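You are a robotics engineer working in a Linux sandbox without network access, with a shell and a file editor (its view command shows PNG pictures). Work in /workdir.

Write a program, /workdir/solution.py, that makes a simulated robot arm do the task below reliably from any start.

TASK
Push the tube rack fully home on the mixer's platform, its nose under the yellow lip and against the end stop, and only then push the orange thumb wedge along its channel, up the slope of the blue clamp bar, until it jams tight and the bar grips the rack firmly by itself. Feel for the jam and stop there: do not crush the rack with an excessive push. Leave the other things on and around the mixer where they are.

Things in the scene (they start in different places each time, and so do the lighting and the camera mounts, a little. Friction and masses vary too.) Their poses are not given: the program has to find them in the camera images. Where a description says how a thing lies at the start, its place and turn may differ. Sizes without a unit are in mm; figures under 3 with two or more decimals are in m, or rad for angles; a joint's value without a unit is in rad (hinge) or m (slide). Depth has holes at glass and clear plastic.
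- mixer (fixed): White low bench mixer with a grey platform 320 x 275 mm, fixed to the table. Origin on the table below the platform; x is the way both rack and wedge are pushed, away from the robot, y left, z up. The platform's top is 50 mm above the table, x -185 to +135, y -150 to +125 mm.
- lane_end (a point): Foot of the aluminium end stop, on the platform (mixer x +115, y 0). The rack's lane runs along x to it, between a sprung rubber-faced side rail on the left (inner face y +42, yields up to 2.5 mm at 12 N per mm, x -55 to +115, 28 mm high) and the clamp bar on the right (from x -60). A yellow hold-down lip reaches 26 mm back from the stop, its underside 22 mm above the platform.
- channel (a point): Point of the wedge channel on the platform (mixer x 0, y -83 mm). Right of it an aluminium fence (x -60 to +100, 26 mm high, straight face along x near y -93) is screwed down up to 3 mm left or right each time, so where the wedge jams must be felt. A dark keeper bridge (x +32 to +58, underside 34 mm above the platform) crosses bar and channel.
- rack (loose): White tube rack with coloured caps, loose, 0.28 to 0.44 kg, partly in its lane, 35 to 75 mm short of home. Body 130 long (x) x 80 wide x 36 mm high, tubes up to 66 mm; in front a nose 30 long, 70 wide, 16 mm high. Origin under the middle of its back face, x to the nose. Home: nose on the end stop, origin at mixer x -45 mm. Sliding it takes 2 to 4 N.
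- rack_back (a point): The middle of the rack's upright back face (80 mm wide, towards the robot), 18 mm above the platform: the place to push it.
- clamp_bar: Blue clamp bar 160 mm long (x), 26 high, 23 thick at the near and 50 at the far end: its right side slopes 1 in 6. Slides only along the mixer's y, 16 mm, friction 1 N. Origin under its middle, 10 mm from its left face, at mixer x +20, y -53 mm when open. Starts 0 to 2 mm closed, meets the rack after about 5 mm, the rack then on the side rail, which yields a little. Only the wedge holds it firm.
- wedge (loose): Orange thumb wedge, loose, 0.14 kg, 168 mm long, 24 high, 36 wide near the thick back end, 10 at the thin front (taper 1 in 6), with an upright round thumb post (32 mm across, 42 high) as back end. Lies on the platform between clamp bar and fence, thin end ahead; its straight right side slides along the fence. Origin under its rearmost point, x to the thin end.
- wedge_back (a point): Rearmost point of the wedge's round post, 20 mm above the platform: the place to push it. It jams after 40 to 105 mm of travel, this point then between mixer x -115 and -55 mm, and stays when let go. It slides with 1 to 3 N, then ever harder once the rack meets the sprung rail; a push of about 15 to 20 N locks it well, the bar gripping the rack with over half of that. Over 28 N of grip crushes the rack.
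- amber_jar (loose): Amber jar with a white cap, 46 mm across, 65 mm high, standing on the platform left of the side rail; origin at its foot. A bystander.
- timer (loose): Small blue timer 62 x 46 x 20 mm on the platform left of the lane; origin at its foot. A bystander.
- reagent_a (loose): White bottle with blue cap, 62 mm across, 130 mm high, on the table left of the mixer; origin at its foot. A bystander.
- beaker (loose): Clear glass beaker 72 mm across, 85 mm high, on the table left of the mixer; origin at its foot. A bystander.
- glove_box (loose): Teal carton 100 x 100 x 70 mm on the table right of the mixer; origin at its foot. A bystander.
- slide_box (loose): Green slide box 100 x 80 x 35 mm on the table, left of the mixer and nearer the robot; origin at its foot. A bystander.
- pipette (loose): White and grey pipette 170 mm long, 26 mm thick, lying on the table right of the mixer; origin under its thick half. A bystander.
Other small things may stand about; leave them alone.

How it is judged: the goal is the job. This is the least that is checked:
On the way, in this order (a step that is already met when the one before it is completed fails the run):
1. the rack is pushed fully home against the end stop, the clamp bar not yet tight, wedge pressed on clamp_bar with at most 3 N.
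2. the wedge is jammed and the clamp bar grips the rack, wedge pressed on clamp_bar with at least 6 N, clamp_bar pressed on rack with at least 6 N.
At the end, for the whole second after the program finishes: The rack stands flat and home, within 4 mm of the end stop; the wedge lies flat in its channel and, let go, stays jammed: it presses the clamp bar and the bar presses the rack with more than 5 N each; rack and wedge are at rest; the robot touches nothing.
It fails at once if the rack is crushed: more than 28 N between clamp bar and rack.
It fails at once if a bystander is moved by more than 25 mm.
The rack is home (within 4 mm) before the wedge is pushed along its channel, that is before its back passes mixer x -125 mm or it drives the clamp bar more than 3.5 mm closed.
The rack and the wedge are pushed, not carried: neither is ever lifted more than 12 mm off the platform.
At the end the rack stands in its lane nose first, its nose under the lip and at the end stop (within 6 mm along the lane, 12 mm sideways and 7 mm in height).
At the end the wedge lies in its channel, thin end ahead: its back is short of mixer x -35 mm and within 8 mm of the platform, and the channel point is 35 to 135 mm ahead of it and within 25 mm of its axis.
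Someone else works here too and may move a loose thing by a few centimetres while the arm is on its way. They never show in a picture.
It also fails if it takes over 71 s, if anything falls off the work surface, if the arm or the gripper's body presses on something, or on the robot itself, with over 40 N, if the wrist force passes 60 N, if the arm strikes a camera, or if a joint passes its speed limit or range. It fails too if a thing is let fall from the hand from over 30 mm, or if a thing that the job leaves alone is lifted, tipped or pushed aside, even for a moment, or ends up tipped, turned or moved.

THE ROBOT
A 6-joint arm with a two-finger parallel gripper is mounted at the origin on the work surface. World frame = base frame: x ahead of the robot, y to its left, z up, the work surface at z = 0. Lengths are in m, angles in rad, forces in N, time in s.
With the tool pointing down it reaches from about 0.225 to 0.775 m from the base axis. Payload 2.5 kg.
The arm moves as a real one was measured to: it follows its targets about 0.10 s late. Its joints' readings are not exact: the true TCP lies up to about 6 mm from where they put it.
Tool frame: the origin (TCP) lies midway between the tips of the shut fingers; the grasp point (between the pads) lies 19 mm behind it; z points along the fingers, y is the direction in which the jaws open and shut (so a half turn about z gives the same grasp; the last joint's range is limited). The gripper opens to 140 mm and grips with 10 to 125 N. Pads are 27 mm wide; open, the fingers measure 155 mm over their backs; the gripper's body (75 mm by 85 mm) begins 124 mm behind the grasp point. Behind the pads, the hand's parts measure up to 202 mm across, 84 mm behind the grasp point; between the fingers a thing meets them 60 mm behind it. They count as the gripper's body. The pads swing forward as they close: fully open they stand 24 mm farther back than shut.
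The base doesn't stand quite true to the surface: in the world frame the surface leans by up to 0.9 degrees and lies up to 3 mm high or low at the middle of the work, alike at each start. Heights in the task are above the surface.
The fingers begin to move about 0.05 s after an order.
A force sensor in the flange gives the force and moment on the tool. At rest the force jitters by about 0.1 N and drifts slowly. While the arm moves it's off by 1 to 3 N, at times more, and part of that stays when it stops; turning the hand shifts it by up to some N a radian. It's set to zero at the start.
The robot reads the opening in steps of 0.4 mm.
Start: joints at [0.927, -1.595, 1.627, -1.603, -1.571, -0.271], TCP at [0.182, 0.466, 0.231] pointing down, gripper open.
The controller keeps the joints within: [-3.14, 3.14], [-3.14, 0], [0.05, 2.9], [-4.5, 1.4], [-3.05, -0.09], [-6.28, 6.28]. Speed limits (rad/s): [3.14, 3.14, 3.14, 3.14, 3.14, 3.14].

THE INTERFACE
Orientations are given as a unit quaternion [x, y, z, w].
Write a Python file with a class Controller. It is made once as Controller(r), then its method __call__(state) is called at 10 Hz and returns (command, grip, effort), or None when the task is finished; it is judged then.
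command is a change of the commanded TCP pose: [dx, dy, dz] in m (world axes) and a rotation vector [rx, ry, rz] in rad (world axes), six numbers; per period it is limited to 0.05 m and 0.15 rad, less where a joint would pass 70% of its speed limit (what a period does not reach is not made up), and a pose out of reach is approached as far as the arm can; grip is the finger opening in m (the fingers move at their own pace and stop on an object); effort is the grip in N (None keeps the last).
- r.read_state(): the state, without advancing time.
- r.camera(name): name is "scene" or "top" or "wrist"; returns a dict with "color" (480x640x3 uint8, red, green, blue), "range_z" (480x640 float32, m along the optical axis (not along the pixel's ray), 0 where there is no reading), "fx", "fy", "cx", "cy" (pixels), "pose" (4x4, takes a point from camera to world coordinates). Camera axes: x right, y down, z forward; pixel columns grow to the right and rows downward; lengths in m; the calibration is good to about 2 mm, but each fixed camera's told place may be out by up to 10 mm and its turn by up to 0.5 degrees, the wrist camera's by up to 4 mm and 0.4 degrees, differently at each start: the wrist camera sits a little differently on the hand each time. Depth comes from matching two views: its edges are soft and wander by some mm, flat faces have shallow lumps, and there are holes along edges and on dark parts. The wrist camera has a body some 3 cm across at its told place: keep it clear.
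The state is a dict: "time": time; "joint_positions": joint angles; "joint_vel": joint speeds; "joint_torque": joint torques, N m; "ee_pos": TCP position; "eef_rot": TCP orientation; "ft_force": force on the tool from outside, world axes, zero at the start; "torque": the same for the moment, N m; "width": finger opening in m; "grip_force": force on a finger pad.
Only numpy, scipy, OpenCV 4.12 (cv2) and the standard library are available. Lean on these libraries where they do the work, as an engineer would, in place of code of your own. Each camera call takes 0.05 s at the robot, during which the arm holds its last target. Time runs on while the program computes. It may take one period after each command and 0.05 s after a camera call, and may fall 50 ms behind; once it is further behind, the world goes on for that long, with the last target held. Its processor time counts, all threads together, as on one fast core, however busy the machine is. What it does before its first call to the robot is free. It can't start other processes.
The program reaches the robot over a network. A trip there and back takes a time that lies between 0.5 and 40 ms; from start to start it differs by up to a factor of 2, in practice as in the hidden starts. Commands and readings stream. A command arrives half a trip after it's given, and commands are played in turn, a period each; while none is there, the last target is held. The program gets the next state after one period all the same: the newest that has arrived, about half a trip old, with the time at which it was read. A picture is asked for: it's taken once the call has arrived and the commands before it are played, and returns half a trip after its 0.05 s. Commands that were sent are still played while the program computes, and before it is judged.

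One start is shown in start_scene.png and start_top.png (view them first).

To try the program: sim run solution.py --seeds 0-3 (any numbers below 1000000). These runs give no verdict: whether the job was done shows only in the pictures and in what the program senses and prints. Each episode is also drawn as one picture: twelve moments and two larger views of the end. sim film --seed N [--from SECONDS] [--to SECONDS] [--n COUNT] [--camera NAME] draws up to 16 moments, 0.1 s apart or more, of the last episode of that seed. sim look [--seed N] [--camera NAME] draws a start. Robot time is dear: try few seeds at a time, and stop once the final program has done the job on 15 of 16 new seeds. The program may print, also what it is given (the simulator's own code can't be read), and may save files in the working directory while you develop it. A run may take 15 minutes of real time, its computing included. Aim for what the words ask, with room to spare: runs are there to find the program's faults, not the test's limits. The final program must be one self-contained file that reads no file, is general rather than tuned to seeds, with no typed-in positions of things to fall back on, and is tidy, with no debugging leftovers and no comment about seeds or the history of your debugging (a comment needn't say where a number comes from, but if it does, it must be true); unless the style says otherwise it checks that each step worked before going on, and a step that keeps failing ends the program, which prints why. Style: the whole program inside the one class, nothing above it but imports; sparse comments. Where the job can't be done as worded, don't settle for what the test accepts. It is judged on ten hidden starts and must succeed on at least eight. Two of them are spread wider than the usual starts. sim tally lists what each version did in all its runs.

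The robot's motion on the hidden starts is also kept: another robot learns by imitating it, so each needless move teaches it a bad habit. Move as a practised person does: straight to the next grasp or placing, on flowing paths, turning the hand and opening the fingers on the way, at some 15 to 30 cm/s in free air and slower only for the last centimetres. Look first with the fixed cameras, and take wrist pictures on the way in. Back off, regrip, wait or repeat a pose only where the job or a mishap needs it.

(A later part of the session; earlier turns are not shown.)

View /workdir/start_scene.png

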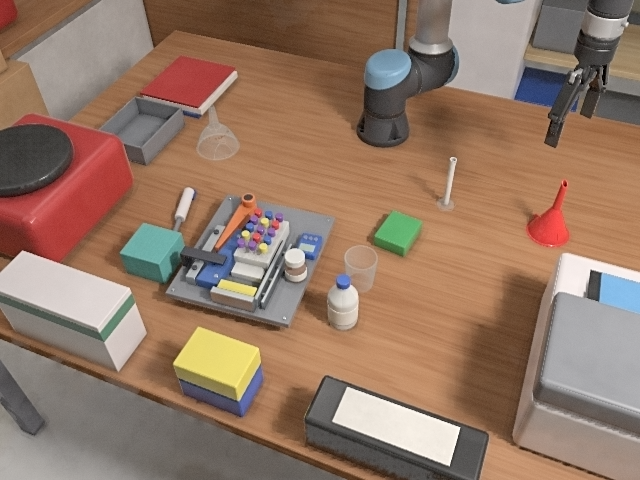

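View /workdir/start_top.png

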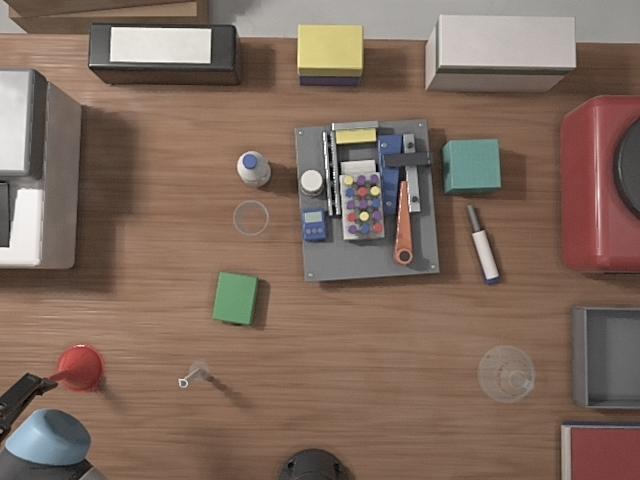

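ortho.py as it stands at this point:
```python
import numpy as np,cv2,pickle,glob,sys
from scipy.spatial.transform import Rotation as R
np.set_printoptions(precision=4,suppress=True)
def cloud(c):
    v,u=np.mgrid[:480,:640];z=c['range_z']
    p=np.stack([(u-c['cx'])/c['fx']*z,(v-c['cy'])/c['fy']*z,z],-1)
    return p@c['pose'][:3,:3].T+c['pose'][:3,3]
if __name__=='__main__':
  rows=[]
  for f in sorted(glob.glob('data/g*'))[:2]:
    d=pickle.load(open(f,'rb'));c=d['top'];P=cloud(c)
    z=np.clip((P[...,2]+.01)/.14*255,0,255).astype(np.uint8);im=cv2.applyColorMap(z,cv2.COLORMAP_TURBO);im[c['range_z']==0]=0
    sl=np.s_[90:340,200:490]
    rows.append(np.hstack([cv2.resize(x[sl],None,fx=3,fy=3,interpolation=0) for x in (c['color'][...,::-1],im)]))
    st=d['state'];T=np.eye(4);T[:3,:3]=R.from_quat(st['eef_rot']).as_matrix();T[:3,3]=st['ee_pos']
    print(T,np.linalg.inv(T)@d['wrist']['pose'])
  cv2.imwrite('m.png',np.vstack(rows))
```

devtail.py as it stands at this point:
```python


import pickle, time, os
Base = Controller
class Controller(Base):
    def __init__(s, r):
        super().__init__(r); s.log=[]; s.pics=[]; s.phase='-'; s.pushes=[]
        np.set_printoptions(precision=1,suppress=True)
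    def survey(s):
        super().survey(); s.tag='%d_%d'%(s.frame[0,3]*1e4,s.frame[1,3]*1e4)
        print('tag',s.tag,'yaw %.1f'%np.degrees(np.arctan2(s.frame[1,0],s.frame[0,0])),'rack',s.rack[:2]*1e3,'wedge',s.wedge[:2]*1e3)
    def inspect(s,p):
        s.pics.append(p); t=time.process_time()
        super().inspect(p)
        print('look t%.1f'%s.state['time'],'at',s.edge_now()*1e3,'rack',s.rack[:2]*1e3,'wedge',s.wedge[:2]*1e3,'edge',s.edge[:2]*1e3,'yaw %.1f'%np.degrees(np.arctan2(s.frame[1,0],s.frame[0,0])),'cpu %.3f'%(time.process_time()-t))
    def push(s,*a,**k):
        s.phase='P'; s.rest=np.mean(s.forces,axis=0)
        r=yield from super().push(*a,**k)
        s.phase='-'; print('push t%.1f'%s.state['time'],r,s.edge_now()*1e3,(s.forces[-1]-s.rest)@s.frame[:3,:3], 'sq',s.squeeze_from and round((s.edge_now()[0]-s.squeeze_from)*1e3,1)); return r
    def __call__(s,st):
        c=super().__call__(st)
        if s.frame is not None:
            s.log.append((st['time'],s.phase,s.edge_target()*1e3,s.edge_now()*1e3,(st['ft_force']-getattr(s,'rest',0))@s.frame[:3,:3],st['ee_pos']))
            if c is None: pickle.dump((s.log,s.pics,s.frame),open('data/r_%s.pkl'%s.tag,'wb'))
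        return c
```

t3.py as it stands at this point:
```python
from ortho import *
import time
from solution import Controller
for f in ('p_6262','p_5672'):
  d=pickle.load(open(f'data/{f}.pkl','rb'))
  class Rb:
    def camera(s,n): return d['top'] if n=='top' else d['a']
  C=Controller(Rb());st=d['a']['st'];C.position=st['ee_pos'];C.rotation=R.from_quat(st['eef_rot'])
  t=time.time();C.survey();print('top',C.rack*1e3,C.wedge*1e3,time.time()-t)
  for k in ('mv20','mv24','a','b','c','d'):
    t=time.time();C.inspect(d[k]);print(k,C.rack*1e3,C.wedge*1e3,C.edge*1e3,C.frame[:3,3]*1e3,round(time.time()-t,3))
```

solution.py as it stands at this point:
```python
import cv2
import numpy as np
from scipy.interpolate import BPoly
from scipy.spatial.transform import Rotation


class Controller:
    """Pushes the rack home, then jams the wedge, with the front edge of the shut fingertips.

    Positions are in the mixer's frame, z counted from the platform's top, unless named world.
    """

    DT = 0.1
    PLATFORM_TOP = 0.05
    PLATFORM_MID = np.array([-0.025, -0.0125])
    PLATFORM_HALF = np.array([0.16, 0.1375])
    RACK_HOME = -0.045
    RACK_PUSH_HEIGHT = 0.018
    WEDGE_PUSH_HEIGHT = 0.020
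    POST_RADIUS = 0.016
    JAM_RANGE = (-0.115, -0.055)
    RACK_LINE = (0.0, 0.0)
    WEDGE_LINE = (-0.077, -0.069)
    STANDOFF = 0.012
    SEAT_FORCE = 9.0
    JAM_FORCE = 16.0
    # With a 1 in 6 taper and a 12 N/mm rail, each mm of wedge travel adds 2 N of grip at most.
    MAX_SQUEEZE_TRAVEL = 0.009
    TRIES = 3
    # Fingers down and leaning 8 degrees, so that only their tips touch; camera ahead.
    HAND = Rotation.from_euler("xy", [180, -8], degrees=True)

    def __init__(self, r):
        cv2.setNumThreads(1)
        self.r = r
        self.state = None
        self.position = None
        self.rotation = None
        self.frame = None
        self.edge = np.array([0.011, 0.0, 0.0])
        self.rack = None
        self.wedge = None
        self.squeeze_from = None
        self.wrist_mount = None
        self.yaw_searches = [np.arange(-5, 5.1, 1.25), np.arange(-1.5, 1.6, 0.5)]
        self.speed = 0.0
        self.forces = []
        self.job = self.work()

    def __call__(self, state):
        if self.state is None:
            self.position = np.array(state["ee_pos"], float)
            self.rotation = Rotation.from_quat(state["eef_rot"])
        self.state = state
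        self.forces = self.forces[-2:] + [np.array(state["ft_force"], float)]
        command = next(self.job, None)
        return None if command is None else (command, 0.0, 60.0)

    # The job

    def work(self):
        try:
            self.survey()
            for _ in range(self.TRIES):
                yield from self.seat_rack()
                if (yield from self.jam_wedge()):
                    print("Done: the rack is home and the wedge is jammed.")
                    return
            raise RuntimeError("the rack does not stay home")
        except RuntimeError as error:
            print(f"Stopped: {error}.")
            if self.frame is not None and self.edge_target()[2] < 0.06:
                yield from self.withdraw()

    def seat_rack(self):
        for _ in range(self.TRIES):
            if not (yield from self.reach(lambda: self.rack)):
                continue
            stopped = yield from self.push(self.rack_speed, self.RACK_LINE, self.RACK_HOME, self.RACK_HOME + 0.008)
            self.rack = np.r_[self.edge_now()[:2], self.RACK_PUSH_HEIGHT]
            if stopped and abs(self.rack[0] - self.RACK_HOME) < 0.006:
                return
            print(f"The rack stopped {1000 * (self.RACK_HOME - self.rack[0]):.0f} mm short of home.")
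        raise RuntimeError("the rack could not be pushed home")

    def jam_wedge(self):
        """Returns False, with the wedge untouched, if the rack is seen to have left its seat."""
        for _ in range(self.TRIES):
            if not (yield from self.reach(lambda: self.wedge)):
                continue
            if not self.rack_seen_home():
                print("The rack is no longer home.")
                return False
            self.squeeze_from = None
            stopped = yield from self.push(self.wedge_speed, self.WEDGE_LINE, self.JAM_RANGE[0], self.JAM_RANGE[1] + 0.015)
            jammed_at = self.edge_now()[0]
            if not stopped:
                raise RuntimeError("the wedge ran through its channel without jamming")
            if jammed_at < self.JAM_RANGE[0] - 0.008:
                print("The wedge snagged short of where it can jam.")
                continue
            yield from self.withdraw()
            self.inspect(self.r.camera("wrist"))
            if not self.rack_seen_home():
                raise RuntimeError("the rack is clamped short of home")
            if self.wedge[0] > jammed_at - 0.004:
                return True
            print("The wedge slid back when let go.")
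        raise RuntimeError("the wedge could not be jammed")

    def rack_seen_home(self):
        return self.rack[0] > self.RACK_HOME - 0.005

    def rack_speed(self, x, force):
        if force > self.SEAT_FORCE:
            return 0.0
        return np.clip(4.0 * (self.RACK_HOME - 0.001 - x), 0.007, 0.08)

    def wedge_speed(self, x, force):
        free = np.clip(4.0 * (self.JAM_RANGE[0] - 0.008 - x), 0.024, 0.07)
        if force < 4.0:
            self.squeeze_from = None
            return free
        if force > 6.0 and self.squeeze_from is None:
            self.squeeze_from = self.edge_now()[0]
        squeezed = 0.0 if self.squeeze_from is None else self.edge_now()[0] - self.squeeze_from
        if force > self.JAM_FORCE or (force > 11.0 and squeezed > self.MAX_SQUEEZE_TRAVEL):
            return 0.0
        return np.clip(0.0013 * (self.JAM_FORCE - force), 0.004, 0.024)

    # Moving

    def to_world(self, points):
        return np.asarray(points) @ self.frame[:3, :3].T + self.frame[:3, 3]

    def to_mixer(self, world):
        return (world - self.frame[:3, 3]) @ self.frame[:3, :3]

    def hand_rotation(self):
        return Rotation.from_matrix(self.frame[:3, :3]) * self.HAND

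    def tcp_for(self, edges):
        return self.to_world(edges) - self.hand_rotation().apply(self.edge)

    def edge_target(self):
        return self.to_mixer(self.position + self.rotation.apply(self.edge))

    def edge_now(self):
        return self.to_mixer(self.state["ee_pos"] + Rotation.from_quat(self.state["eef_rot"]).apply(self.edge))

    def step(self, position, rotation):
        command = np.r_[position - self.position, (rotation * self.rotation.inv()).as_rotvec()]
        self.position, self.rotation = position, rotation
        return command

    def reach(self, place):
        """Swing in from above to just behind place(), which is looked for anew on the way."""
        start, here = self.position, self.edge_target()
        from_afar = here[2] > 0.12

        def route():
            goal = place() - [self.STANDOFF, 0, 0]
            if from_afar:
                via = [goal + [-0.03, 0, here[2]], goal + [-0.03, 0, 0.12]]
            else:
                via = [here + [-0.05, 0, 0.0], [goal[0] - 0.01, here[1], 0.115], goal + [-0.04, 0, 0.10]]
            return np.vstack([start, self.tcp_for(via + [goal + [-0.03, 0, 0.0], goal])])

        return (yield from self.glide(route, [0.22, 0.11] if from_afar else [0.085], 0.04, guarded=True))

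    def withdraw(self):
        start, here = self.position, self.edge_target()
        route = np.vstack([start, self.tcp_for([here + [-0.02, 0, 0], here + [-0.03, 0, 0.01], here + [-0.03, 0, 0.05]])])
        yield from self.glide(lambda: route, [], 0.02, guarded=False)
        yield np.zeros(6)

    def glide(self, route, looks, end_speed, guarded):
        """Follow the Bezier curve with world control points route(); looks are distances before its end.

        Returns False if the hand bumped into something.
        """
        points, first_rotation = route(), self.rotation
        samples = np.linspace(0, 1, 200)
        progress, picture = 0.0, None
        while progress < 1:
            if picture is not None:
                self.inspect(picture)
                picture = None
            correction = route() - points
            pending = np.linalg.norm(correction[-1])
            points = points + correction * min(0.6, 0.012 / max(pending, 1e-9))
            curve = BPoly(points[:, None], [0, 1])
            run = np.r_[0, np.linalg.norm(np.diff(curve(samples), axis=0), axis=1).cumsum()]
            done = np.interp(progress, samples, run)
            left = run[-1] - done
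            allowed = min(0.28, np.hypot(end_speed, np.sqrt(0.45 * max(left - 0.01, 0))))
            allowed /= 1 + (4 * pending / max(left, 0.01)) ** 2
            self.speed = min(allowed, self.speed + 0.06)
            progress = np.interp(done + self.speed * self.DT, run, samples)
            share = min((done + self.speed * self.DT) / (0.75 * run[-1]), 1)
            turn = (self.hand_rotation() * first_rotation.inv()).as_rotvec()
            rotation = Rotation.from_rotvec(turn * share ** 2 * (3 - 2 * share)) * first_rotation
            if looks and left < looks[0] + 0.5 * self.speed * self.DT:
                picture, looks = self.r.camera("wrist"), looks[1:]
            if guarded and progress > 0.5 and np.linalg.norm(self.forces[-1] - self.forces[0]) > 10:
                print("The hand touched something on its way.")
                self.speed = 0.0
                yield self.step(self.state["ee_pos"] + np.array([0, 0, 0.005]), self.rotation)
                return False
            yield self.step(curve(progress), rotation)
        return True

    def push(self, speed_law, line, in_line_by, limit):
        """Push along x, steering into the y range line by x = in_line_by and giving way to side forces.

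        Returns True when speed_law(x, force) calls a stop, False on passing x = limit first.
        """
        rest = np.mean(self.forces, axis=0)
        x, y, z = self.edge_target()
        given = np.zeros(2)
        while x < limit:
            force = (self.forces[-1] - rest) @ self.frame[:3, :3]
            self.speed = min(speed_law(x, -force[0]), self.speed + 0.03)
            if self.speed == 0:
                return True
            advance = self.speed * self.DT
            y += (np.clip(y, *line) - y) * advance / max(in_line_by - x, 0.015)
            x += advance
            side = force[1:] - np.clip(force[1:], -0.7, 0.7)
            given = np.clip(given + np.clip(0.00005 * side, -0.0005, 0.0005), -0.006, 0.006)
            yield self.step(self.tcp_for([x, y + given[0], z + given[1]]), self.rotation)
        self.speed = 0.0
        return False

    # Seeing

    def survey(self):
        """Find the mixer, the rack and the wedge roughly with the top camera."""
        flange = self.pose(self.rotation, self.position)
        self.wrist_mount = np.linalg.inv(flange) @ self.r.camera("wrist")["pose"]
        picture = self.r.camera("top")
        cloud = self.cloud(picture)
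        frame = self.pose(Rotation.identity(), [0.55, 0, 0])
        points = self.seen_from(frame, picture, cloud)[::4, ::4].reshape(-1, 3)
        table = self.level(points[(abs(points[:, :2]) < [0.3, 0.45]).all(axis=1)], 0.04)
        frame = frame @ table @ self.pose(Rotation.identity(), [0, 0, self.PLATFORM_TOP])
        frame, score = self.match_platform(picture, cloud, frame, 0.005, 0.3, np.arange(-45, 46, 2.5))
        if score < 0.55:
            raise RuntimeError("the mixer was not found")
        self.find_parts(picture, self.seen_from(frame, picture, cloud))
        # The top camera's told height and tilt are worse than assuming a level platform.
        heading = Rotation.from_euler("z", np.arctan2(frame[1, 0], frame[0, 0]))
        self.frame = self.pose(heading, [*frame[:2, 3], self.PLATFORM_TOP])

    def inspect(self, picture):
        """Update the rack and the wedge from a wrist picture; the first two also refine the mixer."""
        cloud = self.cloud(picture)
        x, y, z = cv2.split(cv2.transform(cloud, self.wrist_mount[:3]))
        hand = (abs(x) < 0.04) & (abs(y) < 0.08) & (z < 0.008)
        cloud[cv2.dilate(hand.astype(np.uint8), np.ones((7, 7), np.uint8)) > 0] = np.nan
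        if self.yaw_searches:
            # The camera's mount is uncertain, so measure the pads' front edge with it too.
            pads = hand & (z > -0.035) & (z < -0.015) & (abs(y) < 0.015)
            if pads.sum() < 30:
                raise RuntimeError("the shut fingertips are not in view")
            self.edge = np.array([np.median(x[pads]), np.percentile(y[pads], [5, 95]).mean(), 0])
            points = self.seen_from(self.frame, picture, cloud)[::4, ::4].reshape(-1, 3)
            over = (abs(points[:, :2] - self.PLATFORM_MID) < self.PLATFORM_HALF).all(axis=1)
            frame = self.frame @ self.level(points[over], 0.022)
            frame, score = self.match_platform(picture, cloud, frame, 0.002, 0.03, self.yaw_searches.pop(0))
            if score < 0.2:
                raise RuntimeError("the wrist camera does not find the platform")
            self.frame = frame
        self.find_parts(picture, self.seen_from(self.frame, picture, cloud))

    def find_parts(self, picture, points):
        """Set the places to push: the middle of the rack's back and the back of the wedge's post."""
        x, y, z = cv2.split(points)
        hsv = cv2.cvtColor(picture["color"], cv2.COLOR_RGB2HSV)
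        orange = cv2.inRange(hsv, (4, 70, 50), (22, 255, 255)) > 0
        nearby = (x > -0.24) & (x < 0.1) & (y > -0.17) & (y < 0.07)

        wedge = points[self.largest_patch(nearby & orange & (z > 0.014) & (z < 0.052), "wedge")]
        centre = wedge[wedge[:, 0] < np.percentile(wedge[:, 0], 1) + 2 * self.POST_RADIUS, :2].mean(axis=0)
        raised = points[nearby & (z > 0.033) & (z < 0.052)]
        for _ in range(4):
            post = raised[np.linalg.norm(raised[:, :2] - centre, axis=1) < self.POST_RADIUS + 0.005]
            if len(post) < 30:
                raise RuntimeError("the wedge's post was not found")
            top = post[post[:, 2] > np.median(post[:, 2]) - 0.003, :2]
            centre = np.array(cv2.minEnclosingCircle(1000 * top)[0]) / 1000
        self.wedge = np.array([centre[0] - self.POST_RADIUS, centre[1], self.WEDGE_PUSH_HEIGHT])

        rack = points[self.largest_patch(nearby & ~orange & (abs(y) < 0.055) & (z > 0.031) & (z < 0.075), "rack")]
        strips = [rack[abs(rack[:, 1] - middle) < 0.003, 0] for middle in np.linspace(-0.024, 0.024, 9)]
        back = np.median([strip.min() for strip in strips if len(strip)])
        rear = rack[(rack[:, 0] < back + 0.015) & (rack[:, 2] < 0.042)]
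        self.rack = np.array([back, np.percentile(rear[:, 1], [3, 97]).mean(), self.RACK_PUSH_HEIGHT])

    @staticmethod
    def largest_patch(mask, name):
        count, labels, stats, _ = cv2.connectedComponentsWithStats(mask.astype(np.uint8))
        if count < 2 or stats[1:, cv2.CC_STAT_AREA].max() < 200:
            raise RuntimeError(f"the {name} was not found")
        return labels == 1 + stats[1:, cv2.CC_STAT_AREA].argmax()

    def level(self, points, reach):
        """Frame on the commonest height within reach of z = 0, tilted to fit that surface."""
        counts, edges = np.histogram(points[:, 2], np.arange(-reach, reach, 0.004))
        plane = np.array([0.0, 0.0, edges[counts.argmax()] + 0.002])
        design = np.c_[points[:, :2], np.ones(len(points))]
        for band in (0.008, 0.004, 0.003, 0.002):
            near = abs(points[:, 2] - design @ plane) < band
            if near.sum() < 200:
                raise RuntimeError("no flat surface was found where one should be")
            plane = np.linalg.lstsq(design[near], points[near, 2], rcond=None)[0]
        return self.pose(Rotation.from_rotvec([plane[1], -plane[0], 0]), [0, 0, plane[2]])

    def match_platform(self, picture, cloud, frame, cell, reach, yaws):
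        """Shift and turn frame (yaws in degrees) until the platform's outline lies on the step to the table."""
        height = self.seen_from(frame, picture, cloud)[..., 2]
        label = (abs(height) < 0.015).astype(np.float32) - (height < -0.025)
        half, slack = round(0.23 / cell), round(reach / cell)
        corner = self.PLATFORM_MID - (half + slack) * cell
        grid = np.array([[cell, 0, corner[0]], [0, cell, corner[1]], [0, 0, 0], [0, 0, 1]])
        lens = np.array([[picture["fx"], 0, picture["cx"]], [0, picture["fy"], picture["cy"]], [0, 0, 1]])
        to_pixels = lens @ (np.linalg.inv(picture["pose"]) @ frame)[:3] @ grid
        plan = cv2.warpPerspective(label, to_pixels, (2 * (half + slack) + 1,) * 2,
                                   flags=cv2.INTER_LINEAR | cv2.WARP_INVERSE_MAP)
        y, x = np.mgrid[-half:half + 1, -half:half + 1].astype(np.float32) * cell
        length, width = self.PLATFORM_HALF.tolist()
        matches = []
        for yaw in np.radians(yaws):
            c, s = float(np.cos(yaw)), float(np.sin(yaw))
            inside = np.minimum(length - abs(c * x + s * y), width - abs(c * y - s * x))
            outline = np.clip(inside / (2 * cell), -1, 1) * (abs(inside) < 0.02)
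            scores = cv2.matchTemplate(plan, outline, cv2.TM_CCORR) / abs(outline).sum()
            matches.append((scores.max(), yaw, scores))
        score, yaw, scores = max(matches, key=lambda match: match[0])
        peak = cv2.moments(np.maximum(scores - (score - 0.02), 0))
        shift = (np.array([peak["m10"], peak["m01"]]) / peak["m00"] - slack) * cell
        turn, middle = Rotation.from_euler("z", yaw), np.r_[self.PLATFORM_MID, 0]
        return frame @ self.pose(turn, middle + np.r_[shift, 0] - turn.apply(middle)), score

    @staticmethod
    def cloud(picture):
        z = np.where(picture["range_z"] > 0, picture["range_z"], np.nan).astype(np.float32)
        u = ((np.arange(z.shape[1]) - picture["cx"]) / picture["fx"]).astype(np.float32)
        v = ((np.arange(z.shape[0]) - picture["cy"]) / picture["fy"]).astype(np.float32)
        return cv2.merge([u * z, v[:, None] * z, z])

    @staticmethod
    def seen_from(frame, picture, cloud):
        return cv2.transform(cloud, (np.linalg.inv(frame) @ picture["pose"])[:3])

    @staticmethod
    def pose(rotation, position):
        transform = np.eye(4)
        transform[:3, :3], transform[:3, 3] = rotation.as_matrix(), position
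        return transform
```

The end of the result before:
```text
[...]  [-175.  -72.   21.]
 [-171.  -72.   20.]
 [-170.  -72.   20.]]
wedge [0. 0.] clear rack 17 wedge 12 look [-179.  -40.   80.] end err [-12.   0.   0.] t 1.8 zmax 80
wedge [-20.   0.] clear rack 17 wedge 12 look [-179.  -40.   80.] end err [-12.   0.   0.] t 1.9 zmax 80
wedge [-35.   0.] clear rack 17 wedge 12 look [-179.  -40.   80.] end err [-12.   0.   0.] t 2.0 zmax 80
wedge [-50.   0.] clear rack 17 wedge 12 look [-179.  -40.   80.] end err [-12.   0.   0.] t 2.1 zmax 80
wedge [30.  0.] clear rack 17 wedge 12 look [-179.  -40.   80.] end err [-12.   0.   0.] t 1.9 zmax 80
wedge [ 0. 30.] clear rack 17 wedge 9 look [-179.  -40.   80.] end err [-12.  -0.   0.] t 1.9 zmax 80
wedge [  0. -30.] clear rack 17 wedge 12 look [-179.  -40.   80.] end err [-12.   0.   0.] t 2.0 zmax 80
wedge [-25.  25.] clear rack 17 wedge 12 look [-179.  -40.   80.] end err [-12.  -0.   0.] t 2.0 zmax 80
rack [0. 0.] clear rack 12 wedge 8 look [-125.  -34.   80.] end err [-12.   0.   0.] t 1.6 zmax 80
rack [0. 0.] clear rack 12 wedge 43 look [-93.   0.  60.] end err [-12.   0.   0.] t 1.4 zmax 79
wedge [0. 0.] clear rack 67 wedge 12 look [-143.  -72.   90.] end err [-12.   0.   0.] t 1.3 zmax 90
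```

```bash
cd /workdir; python3 - <<'E'
s=open('solution.py').read()
def rep(a,b,n=1):
    global s
    assert s.count(a)==n,a
    s=s.replace(a,b)
rep("MAX_SQUEEZE_TRAVEL = 0.009","MAX_SQUEEZE_TRAVEL = 0.011")
rep('''        if force < 4.0:
            self.squeeze_from = None
            return free
        if force > 6.0 and self.squeeze_from is None:
            self.squeeze_from = self.edge_now()[0]
        squeezed = 0.0 if self.squeeze_from is None else self.edge_now()[0] - self.squeeze_from
        if force > self.JAM_FORCE or (force > 11.0 and''','''        if force < 4.0:
            self.squeeze_from = self.edge_now()[0]
            return free
        squeezed = self.edge_now()[0] - self.squeeze_from
        if force > self.JAM_FORCE or (force > 12.0 and''')
rep("            self.squeeze_from = None\n            stopped","            self.squeeze_from = self.wedge[0]\n            stopped")
rep("self.reach(lambda: self.rack)",'self.reach("rack")')
rep("self.reach(lambda: self.wedge)",'self.reach("wedge")')
rep('def reach(self, place):\n        """Swing in from above to just behind place(), which','def reach(self, part):\n        """Swing in from above to just behind the rack or the wedge, which')
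rep("goal = place() -","goal = getattr(self, part) -")
rep("        return (yield from self.glide(route, [0.22, 0.11] if from_afar else [0.085], 0.04, guarded=True))",
    "        return (yield from self.glide(route, 0.04, part, [0.22, 0.11] if from_afar else [0.085]))")
rep("self.glide(lambda: route, [], 0.02, guarded=False)","self.glide(lambda: route, 0.02)")
rep('''    def glide(self, route, looks, end_speed, guarded):
        """Follow the Bezier curve with world control points route(); looks are distances before its end.

        Returns False if the hand bumped into something.
''','''    def glide(self, route, end_speed, part=None, looks=()):
        """Follow the Bezier curve whose world control points are route().

        When heading for a part, look at the distances looks before the end, and return False on a bump.
''')
rep("                self.inspect(picture)\n","                self.inspect(picture, part)\n")
rep("if guarded and progress","if part and progress")
rep('self.inspect(self.r.camera("wrist"))','self.inspect(self.r.camera("wrist"), "wedge")')
rep("def inspect(self, picture):","def inspect(self, picture, part):")
rep("self.find_parts(picture, self.seen_from(frame, picture, cloud))",'self.find_parts(picture, self.seen_from(frame, picture, cloud), "wedge")')
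rep("self.find_parts(picture, self.seen_from(self.frame, picture, cloud))",'self.find_parts(picture, self.seen_from(self.frame, picture, cloud), part)')
a=s.index("    def find_parts");b=s.index("    def level(")
s=s[:a]+'''    def find_parts(self, picture, points, part):
        """Set the places to push. The wedge may be out of sight unless it is the part asked for."""
        x, y, z = cv2.split(points)
        orange = cv2.inRange(cv2.cvtColor(picture["color"], cv2.COLOR_RGB2HSV), (4, 70, 50), (22, 255, 255)) > 0
        nearby = (x > -0.24) & (x < 0.1) & (y > -0.17) & (y < 0.07)
        rack = self.largest_patch(nearby & ~orange & (abs(y) < 0.055) & (z > 0.031) & (z < 0.075))
        self.rack = self.rack_back(points[rack])
        wedge = self.largest_patch(nearby & orange & (z > 0.014) & (z < 0.052))
        back = self.wedge_back(points[wedge], points[nearby & ~rack & (z > 0.033) & (z < 0.052)])
        if back is not None:
            self.wedge = back
        elif part == "wedge":
            raise RuntimeError("the wedge was not found")

    def rack_back(self, rack):
        strips = [rack[abs(rack[:, 1] - middle) < 0.003, 0] for middle in np.linspace(-0.024, 0.024, 9)]
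        ends = [strip.min() for strip in strips if len(strip) > 10]
        if len(ends) < 5:
            raise RuntimeError("the rack was not found in its lane")
        rear = rack[rack[:, 0] < np.median(ends) + 0.012]
        return np.array([np.median(ends), np.percentile(rear[:, 1], [3, 97]).mean(), self.RACK_PUSH_HEIGHT])

    def wedge_back(self, wedge, raised):
        if len(wedge) < 200:
            return None
        centre = wedge[wedge[:, 0] < np.percentile(wedge[:, 0], 1) + 2 * self.POST_RADIUS, :2].mean(axis=0)
        for _ in range(4):
            post = raised[np.linalg.norm(raised[:, :2] - centre, axis=1) < self.POST_RADIUS + 0.005]
            if len(post) < 30:
                return None
            top = post[post[:, 2] > np.median(post[:, 2]) - 0.003, :2]
            centre = np.array(cv2.minEnclosingCircle(1000 * top)[0]) / 1000
        return np.array([centre[0] - self.POST_RADIUS, centre[1], self.WEDGE_PUSH_HEIGHT])

    @staticmethod
    def largest_patch(mask):
        count, labels, stats, _ = cv2.connectedComponentsWithStats(mask.astype(np.uint8))
        return mask if count < 2 else labels == 1 + stats[1:, cv2.CC_STAT_AREA].argmax()

'''+s[b:]
open('solution.py','w').write(s)
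s=open('devtail.py').read()
rep("def inspect(s,p):","def inspect(s,p,part):");rep("super().inspect(p)","super().inspect(p,part)")
open('devtail.py','w').write(s)
E
sed -i 's/C.inspect(d\[k\])/C.inspect(d[k],"wedge")/' t3.py; python3 t3.py | cut -c1-75
cat > t5.py <<'E'
from ortho import *
from solution import Controller as B
np.set_printoptions(precision=1)
for f in sorted(glob.glob('data/r_*')):
    L,pics,F=pickle.load(open(f,'rb'));P=[l for l in L if l[1]=='P'];i=[k for k in range(1,len(P)) if P[k][0]-P[k-1][0]>.5][-1];W=P[i:]
    j=max(k for k,l in enumerate(W) if -l[4][0]<4)
    p=pics[2];Q=B.seen_from(F,p,B.cloud(p));m=(Q[...,0]>-.12)&(Q[...,0]<-.07)&(abs(Q[...,1]+.078)<.007)&(Q[...,2]>.02)
    h=cv2.cvtColor(p['color'],cv2.COLOR_RGB2HSV)[m]
    print(f[7:-4],'travel %.1f'%(W[-1][3][0]-W[j][3][0]),np.array([-l[4][0] for l in W[j-3:j+7]]),'hsv',*np.percentile(h,[2,98],axis=0))
E
python3 t5.py
```

```text
top [-85.9527   0.821   18.    ] [-164.8615  -71.9481   20.    ] 0.10680556
mv20 [-87.5112  -1.54    18.    ] [-163.9859  -76.8807   20.    ] [10.8033 
mv24 [-88.0463   2.0499  18.    ] [-165.0969  -73.848    20.    ] [10.7802 
a [-89.4453   0.7377  18.    ] [-165.7028  -73.8897   20.    ] [10.7802 -1.
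b [-89.1692   0.1701  18.    ] [-165.9662  -73.8907   20.    ] [10.7802 -1.
c [-90.2491   0.0202  18.    ] [-166.9028  -73.6895   20.    ] [10.7802 -1.
d [-90.5951   1.1254  18.    ] [-166.9872  -72.714    20.    ] [10.7802 -1.
top [-89.9355   6.422   18.    ] [-158.3174  -68.4842   20.    ] 0.07955241
mv20 [-92.1091   0.5931  18.    ] [-156.2902  -74.484    20.    ] [9.5602 1
mv24 [-93.1447   1.8392  18.    ] [-157.5822  -71.7933   20.    ] [9.2768 1
a [-93.1052   0.7205  18.    ] [-158.1221  -71.1225   20.    ] [9.2768 1.29
b [-93.7848   0.9375  18.    ] [-158.6133  -72.2161   20.    ] [9.2768 1.29
c [-94.011   -0.1753  18.    ] [-156.5142  -73.6431   20.    ] [9.2768 1.29
d [-94.6719   1.1464  18.    ] [-158.7025  -71.273    20.    ] [9.2768 1.29
5485_-1358 travel 7.9 [ 1.2  1.3  3.   2.2  5.9 10.8 13.2 13.2 12.6 13. ] hsv [ 11.  114.7 232. ] [ 12. 131. 242.]
5673_-1350 travel 9.2 [ 1.8  2.2  1.9  1.7  5.5  9.4 11.4 12.3 12.1 12.8] hsv [ 12. 124. 236.] [ 13. 129. 244.]
5844_-544 travel 8.9 [ 0.5  1.7  2.1  1.6  5.6  9.4 11.7 11.9 12.5 12.6] hsv [  9. 127. 227.] [ 11. 136. 244.]
5862_791 travel 9.0 [ 2.   2.4  2.4  2.4  4.1  8.5 11.  12.1 12.6 13. ] hsv [ 11. 121. 223.] [ 12. 128. 239.]
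6069_1004 travel 10.1 [ 1.6  1.5  1.6  1.8  4.6  7.7 10.1 11.2 12.1 12.3] hsv [ 11. 123. 227.] [ 12. 134. 240.]
6179_-346 travel 9.8 [ 1.8  2.6  1.8  2.4  5.   8.2 10.6 11.7 12.3 12.7] hsv [  8.  100.  206.2] [ 11. 123. 246.]
6241_505 travel 9.5 [ 1.3  1.5  1.8  1.8  4.4  8.3 10.8 11.8 12.6 12.6] hsv [ 11. 110. 239.] [ 11. 115. 245.]
6245_-534 travel 8.1 [ 1.6  1.9  1.9  4.   7.7 11.  12.  12.1 12.4 12.8] hsv [ 10.  120.  212.6] [ 11. 133. 229.]
```

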